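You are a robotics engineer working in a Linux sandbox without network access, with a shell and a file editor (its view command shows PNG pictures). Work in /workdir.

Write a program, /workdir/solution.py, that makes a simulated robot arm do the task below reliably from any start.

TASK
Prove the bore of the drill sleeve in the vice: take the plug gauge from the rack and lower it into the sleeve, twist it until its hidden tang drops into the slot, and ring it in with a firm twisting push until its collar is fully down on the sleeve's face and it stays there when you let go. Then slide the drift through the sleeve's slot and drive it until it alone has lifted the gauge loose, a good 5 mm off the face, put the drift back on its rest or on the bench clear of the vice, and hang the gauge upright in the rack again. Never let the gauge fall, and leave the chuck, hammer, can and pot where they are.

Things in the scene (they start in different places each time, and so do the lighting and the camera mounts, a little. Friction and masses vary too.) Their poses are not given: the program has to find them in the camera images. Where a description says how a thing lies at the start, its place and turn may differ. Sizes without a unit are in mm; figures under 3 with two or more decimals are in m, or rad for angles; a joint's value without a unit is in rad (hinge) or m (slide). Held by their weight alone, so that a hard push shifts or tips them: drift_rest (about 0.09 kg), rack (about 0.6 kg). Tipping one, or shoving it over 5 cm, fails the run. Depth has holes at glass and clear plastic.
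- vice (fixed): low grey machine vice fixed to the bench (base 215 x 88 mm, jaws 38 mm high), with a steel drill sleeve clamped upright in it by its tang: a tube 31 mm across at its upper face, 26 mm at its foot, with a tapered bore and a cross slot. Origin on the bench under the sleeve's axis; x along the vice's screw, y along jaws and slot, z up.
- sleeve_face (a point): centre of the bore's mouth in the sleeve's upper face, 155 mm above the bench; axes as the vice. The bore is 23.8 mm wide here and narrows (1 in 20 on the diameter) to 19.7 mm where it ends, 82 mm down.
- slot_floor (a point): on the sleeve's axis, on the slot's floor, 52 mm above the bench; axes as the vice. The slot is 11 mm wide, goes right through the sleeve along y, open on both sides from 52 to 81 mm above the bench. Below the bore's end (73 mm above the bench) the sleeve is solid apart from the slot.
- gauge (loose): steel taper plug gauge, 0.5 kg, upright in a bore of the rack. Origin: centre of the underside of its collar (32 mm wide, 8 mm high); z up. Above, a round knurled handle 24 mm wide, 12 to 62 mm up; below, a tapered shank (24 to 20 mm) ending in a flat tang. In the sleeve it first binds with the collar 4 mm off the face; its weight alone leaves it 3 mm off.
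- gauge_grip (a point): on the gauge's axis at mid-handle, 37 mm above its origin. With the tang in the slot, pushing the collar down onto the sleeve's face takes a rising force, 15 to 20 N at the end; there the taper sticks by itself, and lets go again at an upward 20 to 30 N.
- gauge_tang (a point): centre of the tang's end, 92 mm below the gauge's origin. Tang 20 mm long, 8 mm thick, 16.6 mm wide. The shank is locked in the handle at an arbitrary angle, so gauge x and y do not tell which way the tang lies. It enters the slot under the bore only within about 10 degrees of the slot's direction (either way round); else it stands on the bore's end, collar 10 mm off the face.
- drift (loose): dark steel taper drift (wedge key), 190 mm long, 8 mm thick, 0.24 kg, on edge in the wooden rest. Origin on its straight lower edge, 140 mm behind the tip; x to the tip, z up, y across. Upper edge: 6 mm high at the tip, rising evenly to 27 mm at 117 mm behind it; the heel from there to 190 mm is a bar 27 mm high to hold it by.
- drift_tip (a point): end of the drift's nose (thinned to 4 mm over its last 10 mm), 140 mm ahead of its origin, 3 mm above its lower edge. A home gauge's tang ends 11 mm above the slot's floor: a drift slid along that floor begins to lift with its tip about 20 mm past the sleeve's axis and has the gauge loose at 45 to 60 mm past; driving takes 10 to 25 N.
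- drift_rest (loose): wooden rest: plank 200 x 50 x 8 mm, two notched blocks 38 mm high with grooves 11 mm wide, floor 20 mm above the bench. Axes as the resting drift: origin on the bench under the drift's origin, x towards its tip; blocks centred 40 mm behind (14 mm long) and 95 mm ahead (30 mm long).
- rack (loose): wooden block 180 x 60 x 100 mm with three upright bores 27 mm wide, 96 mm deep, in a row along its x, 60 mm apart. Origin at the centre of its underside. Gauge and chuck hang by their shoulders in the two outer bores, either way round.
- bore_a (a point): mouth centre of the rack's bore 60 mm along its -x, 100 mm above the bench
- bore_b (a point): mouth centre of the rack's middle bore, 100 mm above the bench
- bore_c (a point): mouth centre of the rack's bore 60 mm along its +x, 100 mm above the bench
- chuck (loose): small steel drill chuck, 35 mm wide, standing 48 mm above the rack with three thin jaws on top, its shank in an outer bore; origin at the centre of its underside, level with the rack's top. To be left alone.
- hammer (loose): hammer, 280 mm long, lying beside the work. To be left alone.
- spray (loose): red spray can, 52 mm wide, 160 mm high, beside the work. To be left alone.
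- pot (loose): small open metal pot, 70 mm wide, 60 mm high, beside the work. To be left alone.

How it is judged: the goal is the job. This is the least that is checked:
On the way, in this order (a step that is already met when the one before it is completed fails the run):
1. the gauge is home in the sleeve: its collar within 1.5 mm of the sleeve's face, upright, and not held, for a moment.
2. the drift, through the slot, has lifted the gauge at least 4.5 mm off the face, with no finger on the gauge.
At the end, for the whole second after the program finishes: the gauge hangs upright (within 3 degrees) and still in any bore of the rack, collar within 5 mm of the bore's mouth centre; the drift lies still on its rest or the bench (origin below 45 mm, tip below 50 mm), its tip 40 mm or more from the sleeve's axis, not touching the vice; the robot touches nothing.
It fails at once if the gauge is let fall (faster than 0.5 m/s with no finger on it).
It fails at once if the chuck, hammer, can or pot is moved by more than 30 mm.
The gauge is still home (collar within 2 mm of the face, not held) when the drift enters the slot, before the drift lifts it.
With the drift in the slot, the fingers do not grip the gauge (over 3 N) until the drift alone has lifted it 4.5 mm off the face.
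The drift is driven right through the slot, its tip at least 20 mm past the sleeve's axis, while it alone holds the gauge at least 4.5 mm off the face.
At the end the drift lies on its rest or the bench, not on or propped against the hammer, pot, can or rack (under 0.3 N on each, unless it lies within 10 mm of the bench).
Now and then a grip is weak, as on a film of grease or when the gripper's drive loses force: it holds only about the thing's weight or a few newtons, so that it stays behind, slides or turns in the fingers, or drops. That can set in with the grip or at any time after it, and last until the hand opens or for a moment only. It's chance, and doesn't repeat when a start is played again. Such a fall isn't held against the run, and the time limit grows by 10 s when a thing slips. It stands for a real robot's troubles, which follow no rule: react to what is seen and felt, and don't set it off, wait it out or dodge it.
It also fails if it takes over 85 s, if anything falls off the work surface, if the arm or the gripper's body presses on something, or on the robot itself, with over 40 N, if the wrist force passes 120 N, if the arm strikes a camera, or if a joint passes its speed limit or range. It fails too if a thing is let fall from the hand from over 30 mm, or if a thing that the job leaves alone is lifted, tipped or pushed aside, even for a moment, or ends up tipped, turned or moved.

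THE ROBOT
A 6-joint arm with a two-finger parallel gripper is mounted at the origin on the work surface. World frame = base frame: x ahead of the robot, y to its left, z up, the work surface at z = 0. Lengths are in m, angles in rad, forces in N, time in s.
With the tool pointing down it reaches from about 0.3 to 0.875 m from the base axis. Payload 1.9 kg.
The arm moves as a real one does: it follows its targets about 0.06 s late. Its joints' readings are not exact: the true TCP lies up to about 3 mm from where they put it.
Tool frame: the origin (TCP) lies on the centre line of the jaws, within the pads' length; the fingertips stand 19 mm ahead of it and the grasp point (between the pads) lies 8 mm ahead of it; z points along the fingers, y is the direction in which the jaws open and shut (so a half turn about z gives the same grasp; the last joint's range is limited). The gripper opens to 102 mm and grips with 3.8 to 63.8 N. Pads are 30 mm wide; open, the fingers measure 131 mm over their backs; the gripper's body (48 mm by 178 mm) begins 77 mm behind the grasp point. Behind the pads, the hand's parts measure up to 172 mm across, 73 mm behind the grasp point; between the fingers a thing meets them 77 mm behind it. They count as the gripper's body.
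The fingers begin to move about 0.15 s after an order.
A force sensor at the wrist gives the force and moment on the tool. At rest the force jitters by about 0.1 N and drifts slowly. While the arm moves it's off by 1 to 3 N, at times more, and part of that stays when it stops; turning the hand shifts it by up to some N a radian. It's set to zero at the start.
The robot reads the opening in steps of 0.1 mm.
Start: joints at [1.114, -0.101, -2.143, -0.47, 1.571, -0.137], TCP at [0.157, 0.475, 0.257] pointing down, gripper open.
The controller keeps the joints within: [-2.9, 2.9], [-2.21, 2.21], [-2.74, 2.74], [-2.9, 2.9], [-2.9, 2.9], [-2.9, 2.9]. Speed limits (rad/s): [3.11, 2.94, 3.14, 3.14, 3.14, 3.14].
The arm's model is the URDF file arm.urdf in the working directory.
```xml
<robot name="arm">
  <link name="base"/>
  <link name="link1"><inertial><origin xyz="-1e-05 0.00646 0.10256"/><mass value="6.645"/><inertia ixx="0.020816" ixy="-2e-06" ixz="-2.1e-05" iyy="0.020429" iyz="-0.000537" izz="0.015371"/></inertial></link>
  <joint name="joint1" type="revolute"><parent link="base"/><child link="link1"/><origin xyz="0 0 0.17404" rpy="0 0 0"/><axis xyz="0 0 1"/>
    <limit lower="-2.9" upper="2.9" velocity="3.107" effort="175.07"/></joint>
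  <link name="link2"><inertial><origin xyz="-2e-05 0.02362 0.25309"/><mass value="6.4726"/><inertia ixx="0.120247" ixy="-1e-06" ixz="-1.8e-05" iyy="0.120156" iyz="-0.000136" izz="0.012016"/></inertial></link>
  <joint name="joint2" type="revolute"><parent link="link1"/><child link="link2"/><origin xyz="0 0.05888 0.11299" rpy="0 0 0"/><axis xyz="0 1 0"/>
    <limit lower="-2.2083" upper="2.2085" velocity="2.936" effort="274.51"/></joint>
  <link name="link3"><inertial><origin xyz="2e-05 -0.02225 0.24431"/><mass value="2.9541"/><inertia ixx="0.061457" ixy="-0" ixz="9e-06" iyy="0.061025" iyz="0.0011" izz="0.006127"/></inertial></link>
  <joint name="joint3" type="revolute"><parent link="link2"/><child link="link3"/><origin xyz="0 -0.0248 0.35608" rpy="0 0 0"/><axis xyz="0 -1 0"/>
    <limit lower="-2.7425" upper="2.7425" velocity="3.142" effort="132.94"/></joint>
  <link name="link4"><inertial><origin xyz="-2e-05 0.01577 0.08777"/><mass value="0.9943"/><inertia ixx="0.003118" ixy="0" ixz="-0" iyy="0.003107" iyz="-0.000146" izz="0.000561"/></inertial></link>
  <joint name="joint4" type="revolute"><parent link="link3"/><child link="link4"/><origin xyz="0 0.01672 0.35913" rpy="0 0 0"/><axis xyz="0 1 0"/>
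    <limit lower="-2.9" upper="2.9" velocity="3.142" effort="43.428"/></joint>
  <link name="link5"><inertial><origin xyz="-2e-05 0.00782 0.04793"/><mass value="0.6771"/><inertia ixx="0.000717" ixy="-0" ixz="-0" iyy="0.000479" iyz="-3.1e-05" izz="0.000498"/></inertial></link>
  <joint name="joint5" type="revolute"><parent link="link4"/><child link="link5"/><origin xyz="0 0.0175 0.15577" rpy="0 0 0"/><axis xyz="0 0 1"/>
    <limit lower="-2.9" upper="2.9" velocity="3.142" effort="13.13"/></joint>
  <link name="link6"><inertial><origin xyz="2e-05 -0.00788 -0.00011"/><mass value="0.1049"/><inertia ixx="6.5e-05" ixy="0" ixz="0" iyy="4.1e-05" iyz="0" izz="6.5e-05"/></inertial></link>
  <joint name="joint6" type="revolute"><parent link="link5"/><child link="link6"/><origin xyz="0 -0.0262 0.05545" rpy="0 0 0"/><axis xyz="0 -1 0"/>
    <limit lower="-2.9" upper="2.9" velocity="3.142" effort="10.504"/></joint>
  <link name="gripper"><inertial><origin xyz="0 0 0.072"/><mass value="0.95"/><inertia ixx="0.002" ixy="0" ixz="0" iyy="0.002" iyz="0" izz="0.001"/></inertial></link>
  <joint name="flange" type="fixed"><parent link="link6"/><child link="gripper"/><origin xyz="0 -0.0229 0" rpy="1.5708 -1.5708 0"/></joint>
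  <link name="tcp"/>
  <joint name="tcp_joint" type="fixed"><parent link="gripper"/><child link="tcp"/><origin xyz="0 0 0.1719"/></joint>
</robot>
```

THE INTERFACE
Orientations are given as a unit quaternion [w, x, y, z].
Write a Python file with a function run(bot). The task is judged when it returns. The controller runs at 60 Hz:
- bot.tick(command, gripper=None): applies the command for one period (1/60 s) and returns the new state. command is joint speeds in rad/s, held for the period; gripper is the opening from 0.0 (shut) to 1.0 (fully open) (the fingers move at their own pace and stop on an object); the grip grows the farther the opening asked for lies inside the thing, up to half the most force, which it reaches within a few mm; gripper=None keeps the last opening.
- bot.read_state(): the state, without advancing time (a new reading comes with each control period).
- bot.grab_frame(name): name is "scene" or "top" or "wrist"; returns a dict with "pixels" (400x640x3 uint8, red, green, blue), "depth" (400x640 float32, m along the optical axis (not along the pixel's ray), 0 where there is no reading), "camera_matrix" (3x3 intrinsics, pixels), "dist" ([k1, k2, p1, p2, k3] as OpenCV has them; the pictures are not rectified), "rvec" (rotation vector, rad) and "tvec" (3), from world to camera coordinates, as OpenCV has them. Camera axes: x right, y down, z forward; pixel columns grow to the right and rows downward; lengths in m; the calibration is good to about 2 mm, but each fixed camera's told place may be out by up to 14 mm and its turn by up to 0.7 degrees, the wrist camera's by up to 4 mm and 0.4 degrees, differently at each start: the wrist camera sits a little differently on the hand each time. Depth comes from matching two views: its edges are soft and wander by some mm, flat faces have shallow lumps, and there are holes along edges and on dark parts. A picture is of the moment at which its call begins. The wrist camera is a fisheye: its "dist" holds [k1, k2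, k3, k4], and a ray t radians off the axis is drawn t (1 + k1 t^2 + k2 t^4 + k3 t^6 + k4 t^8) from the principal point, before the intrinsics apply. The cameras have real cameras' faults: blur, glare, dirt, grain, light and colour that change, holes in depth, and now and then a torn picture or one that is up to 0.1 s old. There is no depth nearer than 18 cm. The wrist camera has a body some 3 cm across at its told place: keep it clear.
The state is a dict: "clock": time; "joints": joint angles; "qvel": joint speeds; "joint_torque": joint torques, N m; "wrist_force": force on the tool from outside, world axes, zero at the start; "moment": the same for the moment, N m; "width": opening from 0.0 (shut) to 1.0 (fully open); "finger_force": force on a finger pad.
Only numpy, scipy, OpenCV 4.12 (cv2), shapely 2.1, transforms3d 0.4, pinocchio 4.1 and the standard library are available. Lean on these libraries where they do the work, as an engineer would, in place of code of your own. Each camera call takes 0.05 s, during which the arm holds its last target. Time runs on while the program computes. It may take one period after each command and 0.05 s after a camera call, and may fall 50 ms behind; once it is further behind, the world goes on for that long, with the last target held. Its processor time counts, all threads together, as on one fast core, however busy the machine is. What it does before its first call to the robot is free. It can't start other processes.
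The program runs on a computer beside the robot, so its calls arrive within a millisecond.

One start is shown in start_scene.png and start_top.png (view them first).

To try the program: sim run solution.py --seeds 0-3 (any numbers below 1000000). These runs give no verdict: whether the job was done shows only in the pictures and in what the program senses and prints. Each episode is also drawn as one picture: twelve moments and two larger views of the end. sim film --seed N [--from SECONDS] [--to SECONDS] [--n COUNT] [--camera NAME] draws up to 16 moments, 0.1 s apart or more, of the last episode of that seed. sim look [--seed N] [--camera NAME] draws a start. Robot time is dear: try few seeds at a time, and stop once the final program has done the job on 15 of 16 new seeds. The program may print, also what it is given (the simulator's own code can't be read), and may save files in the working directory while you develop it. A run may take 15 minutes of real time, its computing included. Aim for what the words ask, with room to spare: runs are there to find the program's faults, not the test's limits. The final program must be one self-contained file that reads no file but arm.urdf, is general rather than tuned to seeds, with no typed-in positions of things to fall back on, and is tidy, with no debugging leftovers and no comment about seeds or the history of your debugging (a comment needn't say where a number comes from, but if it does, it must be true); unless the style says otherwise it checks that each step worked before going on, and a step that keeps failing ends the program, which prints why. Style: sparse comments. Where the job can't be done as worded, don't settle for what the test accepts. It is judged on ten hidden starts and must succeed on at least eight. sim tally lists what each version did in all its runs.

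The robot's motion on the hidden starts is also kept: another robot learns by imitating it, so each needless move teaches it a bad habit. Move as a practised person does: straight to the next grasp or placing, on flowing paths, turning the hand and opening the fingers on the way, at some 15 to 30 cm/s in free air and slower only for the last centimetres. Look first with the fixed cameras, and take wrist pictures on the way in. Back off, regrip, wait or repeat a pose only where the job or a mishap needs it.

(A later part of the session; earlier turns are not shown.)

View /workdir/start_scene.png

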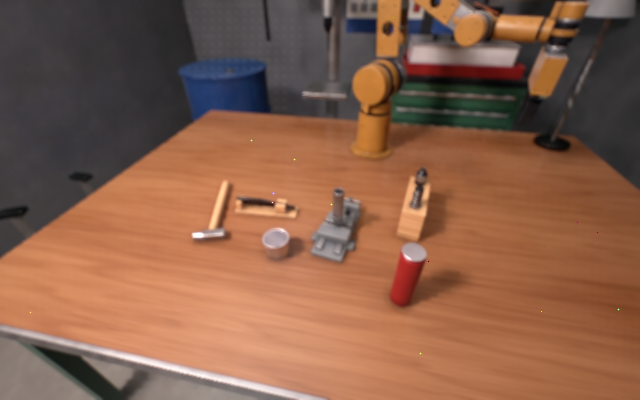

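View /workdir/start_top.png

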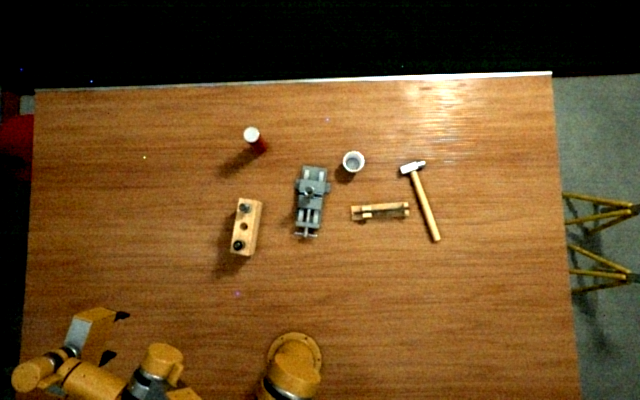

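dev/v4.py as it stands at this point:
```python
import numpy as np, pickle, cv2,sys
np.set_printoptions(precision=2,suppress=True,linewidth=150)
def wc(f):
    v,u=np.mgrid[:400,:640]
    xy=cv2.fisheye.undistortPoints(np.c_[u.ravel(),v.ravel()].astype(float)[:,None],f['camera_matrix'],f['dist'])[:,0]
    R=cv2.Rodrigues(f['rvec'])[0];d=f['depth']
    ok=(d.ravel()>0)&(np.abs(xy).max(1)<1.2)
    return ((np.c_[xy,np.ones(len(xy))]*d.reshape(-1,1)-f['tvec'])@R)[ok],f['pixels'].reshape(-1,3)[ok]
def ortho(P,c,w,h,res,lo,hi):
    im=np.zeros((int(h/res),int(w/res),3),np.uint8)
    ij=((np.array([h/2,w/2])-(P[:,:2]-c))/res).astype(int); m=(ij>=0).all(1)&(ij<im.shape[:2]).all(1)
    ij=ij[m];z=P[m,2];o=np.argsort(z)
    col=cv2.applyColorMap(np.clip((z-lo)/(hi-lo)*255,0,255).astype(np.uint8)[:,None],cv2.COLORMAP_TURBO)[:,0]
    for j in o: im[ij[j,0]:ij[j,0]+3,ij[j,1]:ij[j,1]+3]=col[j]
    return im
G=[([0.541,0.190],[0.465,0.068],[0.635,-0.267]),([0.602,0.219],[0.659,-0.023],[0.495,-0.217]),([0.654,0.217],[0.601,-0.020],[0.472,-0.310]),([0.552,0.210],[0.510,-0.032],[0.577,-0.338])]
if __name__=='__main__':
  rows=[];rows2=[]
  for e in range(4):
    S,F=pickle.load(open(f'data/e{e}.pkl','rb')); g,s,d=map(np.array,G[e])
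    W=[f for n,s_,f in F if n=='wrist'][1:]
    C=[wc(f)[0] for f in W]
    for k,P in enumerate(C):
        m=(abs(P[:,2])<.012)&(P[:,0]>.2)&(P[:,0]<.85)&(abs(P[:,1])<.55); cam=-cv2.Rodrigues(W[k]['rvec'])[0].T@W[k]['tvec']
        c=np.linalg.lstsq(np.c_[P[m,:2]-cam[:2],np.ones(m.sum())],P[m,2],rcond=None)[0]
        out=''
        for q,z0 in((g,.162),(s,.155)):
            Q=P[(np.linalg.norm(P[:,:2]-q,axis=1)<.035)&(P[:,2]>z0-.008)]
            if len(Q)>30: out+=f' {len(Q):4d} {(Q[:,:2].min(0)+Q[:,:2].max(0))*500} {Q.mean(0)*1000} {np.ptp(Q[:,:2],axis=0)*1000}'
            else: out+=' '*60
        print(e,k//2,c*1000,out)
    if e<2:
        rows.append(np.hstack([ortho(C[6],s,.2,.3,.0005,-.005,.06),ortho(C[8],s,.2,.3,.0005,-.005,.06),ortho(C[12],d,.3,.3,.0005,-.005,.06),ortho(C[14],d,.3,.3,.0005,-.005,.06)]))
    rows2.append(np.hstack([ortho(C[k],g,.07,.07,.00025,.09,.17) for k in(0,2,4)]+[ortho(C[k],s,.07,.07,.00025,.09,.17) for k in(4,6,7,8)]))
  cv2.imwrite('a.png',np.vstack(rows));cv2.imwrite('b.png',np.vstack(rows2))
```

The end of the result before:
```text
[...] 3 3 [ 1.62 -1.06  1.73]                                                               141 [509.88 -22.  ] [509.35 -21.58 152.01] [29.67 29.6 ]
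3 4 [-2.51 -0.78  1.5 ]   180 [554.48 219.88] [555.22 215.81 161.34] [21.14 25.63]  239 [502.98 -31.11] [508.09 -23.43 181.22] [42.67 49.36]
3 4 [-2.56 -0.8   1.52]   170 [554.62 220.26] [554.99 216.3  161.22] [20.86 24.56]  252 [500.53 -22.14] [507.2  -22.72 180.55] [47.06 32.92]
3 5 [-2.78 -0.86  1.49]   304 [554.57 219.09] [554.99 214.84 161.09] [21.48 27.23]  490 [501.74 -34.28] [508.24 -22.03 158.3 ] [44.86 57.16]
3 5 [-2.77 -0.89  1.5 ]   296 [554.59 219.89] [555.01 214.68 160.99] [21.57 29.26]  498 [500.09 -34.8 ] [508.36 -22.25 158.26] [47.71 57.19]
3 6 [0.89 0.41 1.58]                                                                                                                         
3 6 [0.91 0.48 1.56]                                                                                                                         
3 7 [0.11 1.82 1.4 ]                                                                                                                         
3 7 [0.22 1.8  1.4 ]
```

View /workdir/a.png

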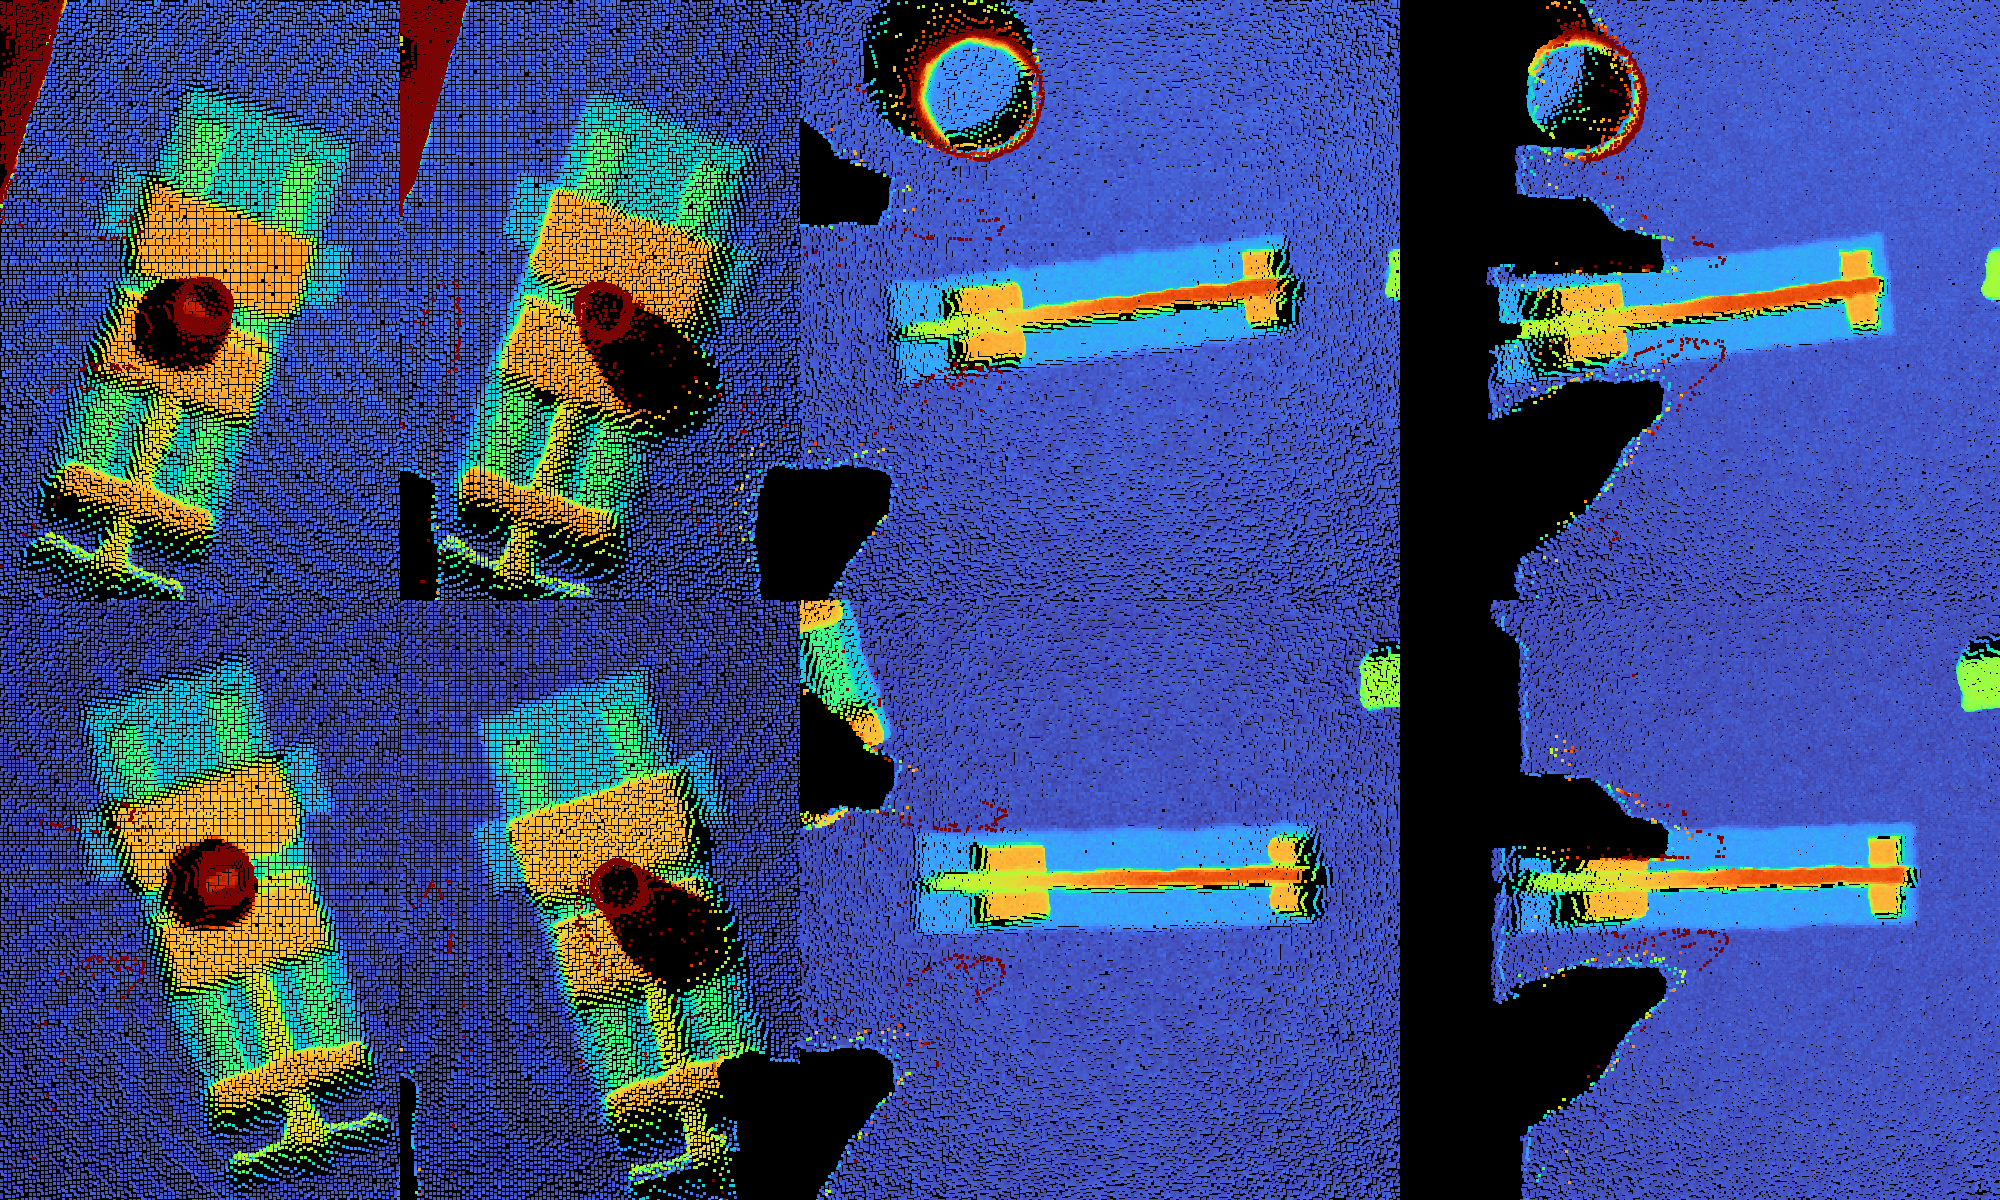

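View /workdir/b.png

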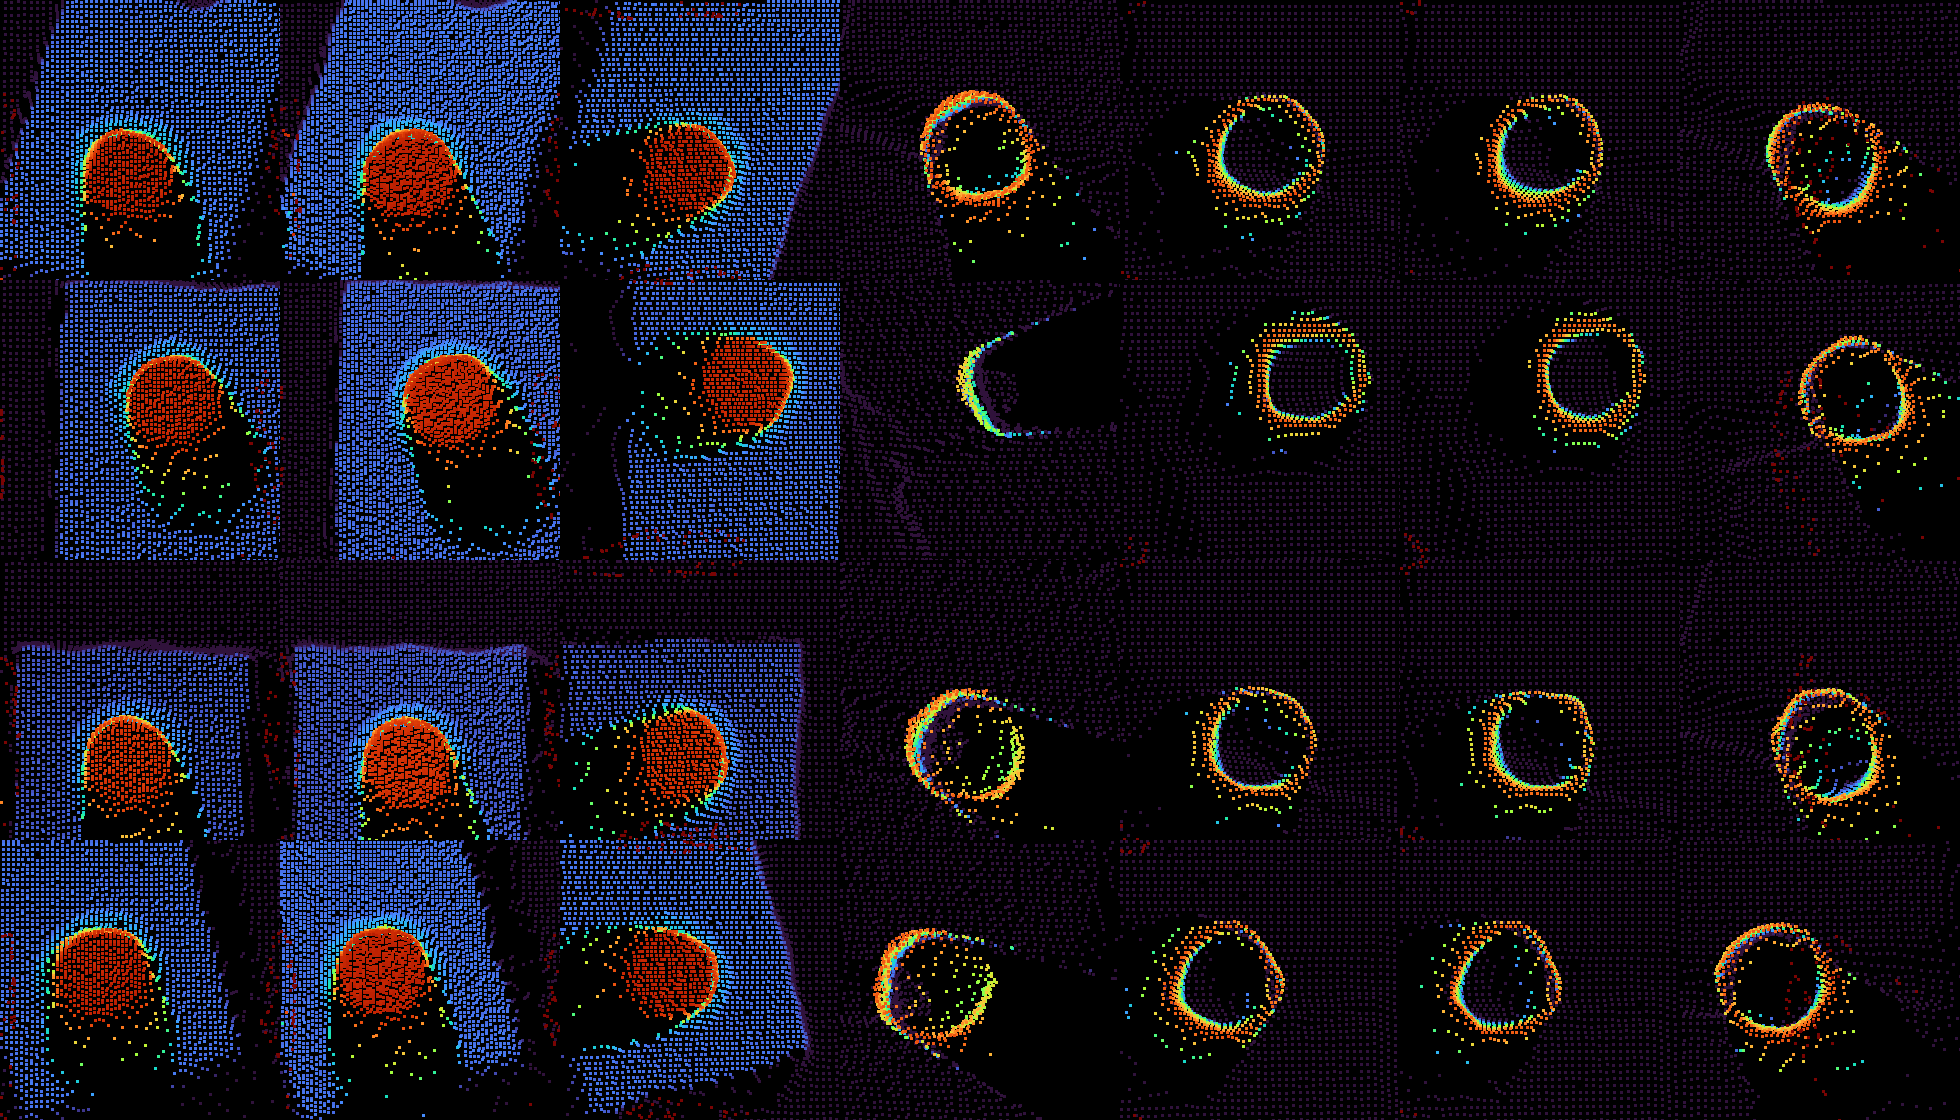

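```bash
cd /workdir; cat > dev/v5.py <<'E'
import numpy as np, pickle, glob, cv2
fs=sorted(glob.glob('data/g*.pkl'))
T=[]
for p in fs[:24]:
    f=pickle.load(open(p,'rb'))['wrist'][0]; im=f['pixels'][...,::-1]
    T.append(cv2.resize(np.hstack([im[205:265,240:290],im[205:265,400:450]]),None,fx=4,fy=4,interpolation=cv2.INTER_CUBIC))
cv2.imwrite('a.png',np.vstack([np.hstack(T[4*r:4*r+4]) for r in range(6)]))
import pinocchio as pin
m=pin.buildModelFromUrdf('arm.urdf');dd=m.createData();o=pickle.load(open(p,'rb'));pin.framesForwardKinematics(m,dd,o['s']['joints'])
M=dd.oMf[m.getFrameId('tcp')]
P=np.array([M.act(np.array([x,y,.019])) for y in(-.051,.051) for x in(.015,.008,0,-.015)])
print(cv2.fisheye.projectPoints(P[None],f['rvec'],f['tvec'],f['camera_matrix'],f['dist'])[0])
E
python3 dev/v5.py
```

View /workdir/a.png

```text
[[[276.26107353 216.73471517]
  [276.75929802 225.99164771]
  [277.36216593 236.27205343]
  [278.56938181 254.62318671]
  [415.2820927  215.95303829]
  [414.27191177 224.83882799]
  [413.04632906 234.73067986]
  [410.58063985 252.4584087 ]]]
```

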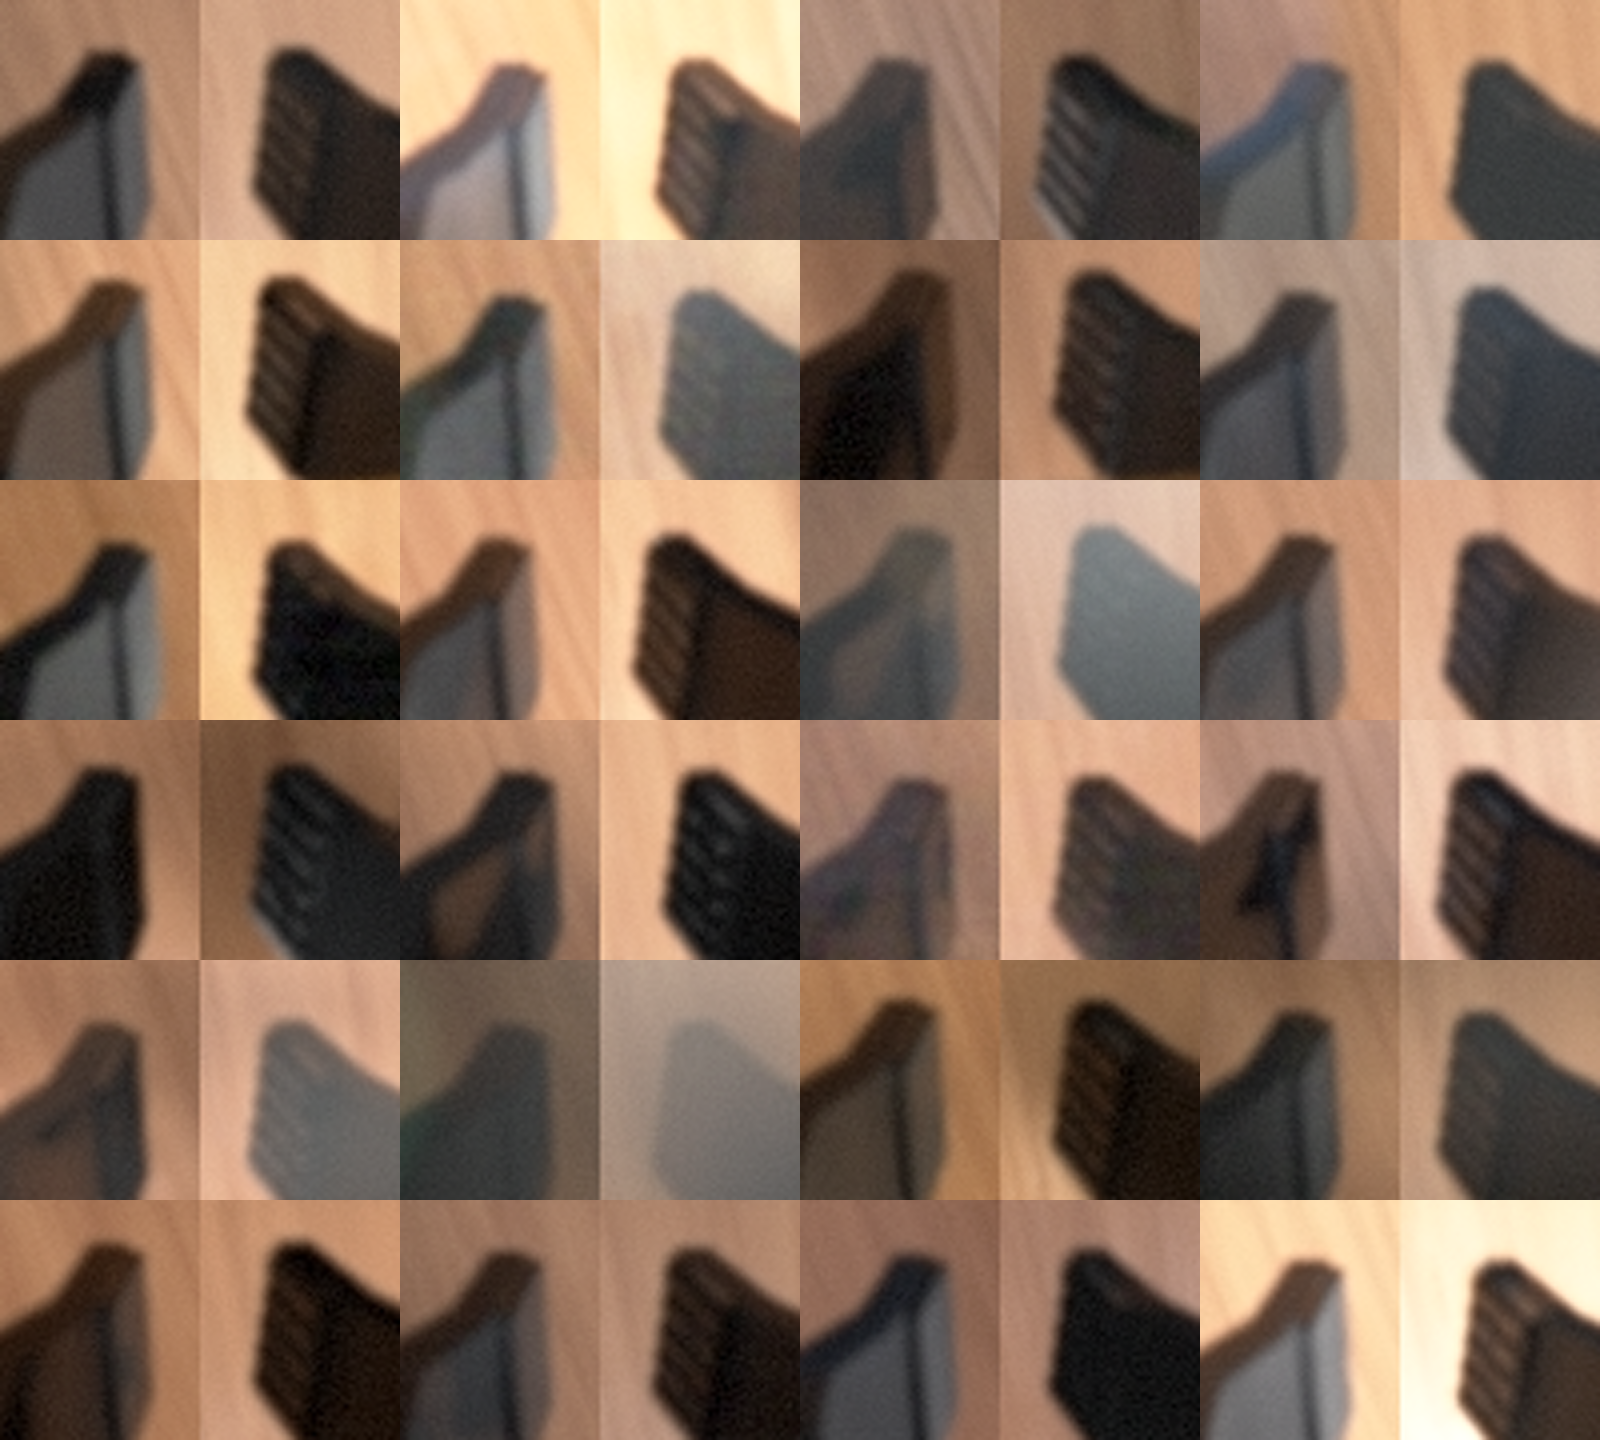

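```bash
cd /workdir; cat > dev/v6.py <<'E'
from v4 import *
from scipy.interpolate import griddata
def hm(P,c,a,xr,yr):
    R=np.array([[np.cos(a),-np.sin(a)],[np.sin(a),np.cos(a)]]); L=(P[:,:2]-c)@R*1000
    m=(L[:,0]>xr[0]-5)&(L[:,0]<xr[1]+5)&(abs(L[:,1])<yr+5)
    X,Y=np.meshgrid(np.arange(*xr,1.),np.arange(-yr,yr+1,1.))
    return griddata(L[m],P[m,2]*1000,(X,Y),'nearest')
def show(H,xr,yr):
    im=cv2.resize(cv2.applyColorMap(np.clip(H/50*255,0,255).astype(np.uint8),cv2.COLORMAP_TURBO),None,fx=4,fy=4,interpolation=0)
    for x in range(-200,200,20):
        cv2.line(im,((x-xr[0])*4+2,0),((x-xr[0])*4+2,999),(255,255,255),1);cv2.putText(im,str(x),((x-xr[0])*4+4,12),0,.4,(255,255,255))
    for y in range(-60,61,20): cv2.line(im,(0,(y+yr)*4+2),(9999,(y+yr)*4+2),(255,255,255),1)
    return im
out=[]
for e,c,a,cd,ad,z in((0,[.4615,.0665],-.33,[.6425,-.315],1.70,2.6),(1,[.669,-.033],.31,[.4965,-.265],1.60,1.3)):
    S,F=pickle.load(open(f'data/e{e}.pkl','rb'));W=[f for n,s_,f in F if n=='wrist'][1:]
    P=wc(W[6])[0]; P[:,2]-=z/1000; H=hm(P,np.array(c),a,(-160,120),62)
    P=wc(W[12])[0];P[:,2]-=z/1000; H2=hm(P,np.array(cd),ad,(-80,160),62)
    out.append(np.hstack([show(H,(-160,120),62),show(H2,(-80,160),62)]))
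    print(H[62+24,::5].round(),H[62,::5].round(),H[62+49,::5].round(),H[62+38,::5].round(),sep='\n')
cv2.imwrite('a.png',np.vstack(out))
E
PYTHONPATH=dev python3 dev/v6.py
```

View /workdir/a.png

```text
Traceback (most recent call last):
  File "/workdir/dev/v6.py", line 1, in <module>
    from v4 import *
  File "/workdir/dev/v4.py", line 1, in <module>
    import numpy as np, pickle, cv2,sys
ModuleNotFoundError: No module named 'cv2'
```

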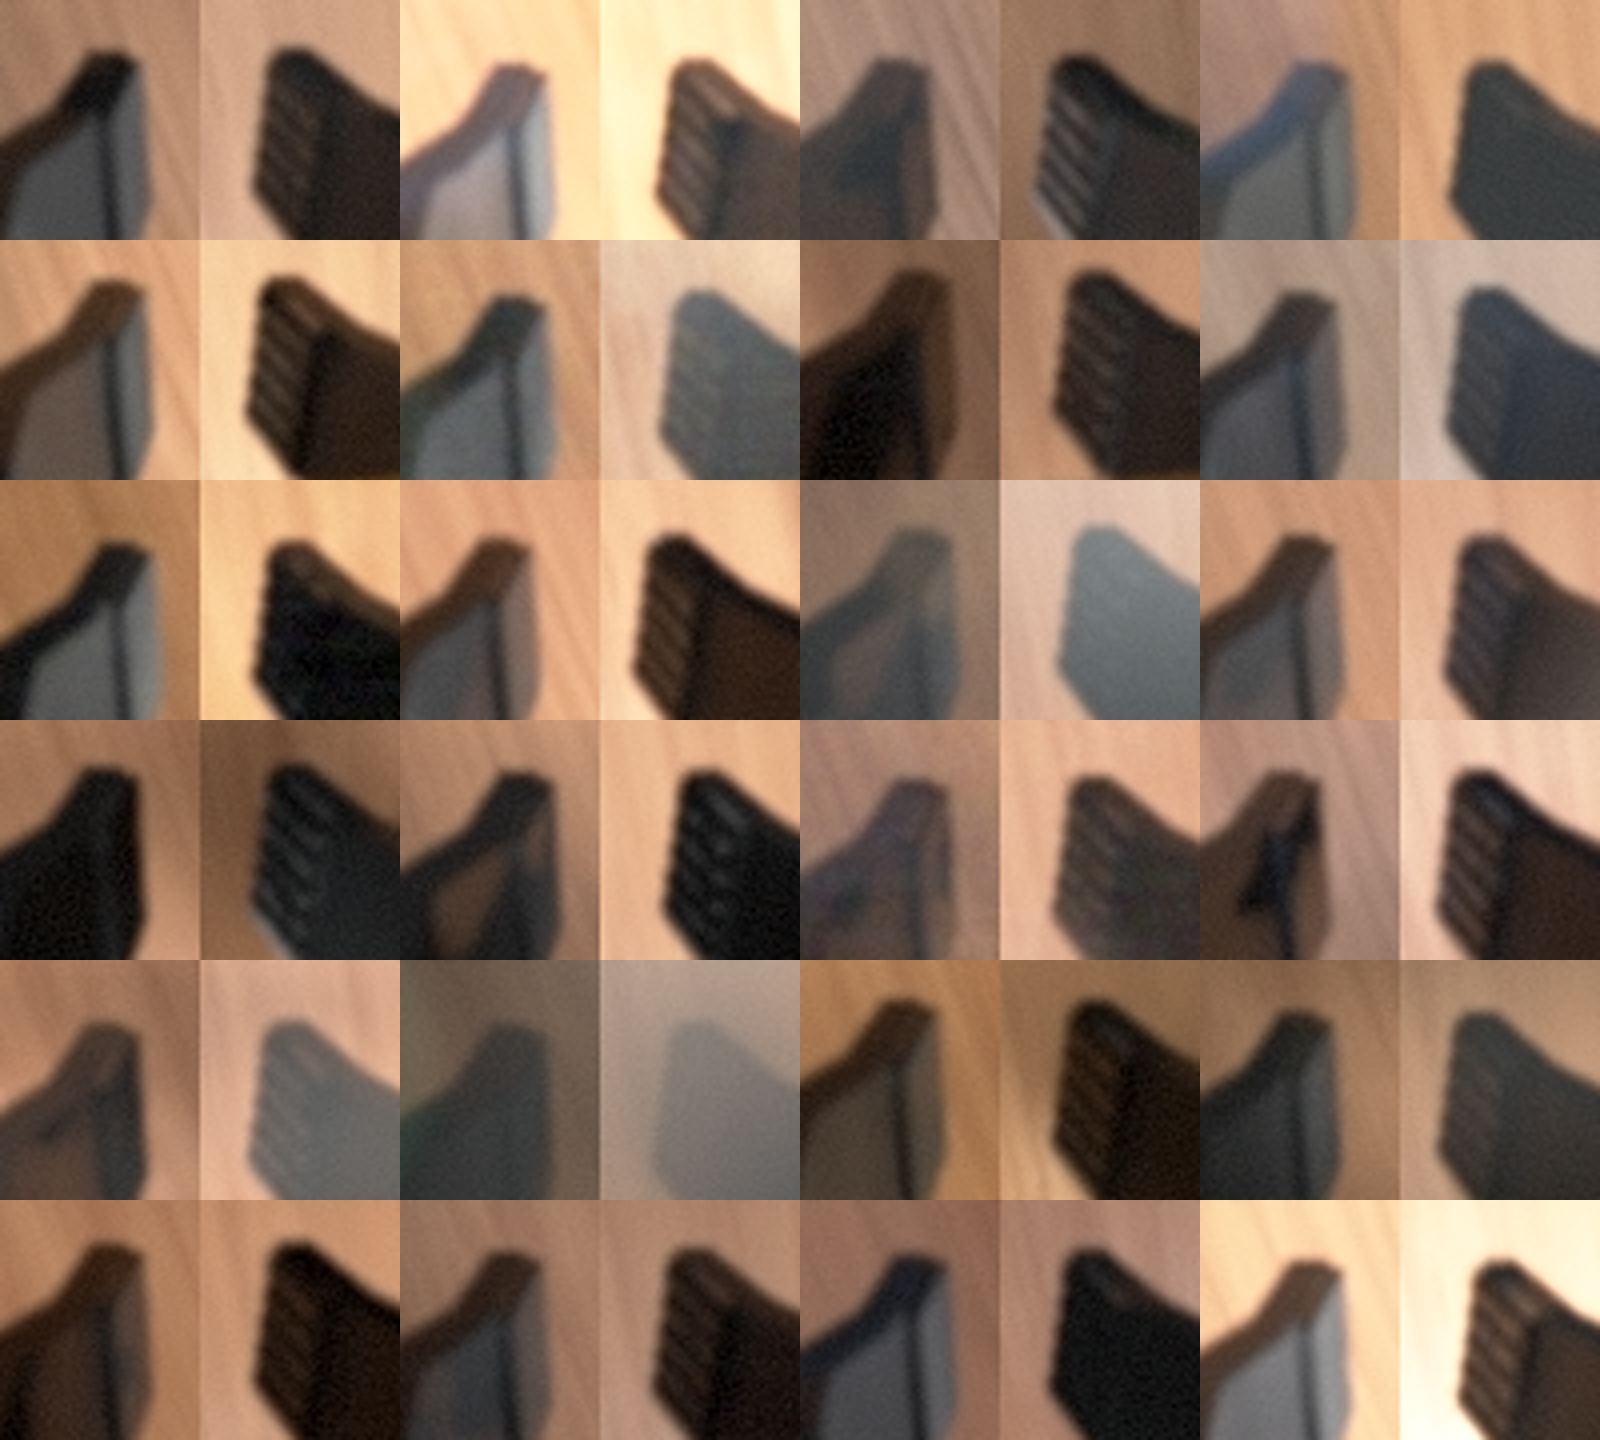

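```bash
cd /workdir; python3 dev/v6.py
```

View /workdir/a.png

```text
[ -1.   0.   3.   9.  24.  27.  -0.   1.  12.  24.  35.  38.  39.  30.  19.  19.  21. 304.  20.  20.  20.  20.  25.  36. 298.  38.  51.  58.  82.
  75.  74. 103.  28.  32.  36.  37.  38.  38.  39.  37.  38.  38.  34.  19.  18.  18.  19.  19.  19.  21.  15.  10.  11.   5.   1.   1.]
[ -1.   4.  16.  26.  31.  33.  33.  32.  31.  30.  35.  36.  36.  36.  34.  32.  33.  32.  32.  33.  32.  33.  32.  37.  37.  38.  61.  85. 107.
 136. 121.  61.  52.  75. 121. 126.  38.  38.  37.  37.  39.  37.  34.  11.  14.  12.  12.  11.  13.  12.  11.  12.  10.   6.   0.  -1.]
[ -0.  -0.  -1.  -1.  -1.  -2.   1.   0.   2.   3.   1.   1.   1.   2.  -0.  -1.   0.   1.   2.   3.   2.   2.   1.  -0.   1.   2.   1.   1.   1.
   1.   2.   1.  -0.   1.   1.   3. 295.  13. 280.   8.  12.  15.  15.   6.  -1.   1.   0.  -2.   0.   1.   2.  -0.  -1.   1.  -0.  -1.]
[ -1.  -1.   7.   7.  20.   3.  -1.   1.  12. 271.  34.  35.  34.  20.  15.  14.  14.  14.  16.  15.  13.  13.  17.  36.  35.  37.  36.  32.  31.
  32.  25.  30.  13.  17.  30.  37.  37.  38.  38.  38.  38.  38.  37.  17.  11.  13.  13.  13.  13.  13.  12.  10.  12.   4.   0.  -0.]
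[ 1.  0.  3.  9. 23. 24. -1.  1.  7. 27. 34. 38. 39. 28. 21. 19. 19. 20. 20. 20. 20. 19. 23. 37. 38. 37. 36. 37. 37. 42. 50. 59. 52. 59. 42. 38. 37.
 36. 37. 39. 38. 38. 31. 19. 19. 20. 19. 18. 20. 19. 14. 11. 11.  3. -2.  1.]
[ -1.  -1.  14.  18.  30.  34.  34.  35.  33.  33.  36.  38.  37.  34.  31.  31.  32.  29.  31.  33.  31.  32.  32.  39.  37.  38.  38.  37.  58.
 141. 115.  59.  53.  67. 135. 139.  43.  36.  38.  37.  37.  37.  30.  13.  11.  12.  12.  11.  11.  13.  12.  12.  10.   7.  -0.   0.]
[ 0.  1. -1.  0.  0.  0.  0.  1. -1. -1. -0. -1.  1.  0. -2. -2. -0.  1.  0. -0.  2.  0. -1. -1. -1. -1. -0. -0. -2. -0.  1.  0. -1. -2. -1. -0.  9.
 10. 11. 10. 11.  9.  9.  3.  0. -1.  2. -0. -1.  1.  1. -1.  0. -2. -2. -0.]
[ 0. -0.  2. 10. 17. 14. -0. -0.  6. 14. 24. 24. 30.  9. 11.  9.  9. 10. 11. 10. 11. 12. 17. 30. 30. 28. 26. 33. 33. 28. 26. 13. 10. 22. 28. 36. 36.
 35. 35. 36. 38. 39. 30. 15.  9. 12. 11. 12. 12. 10. 11.  9. 10.  2.  0. -2.]
```

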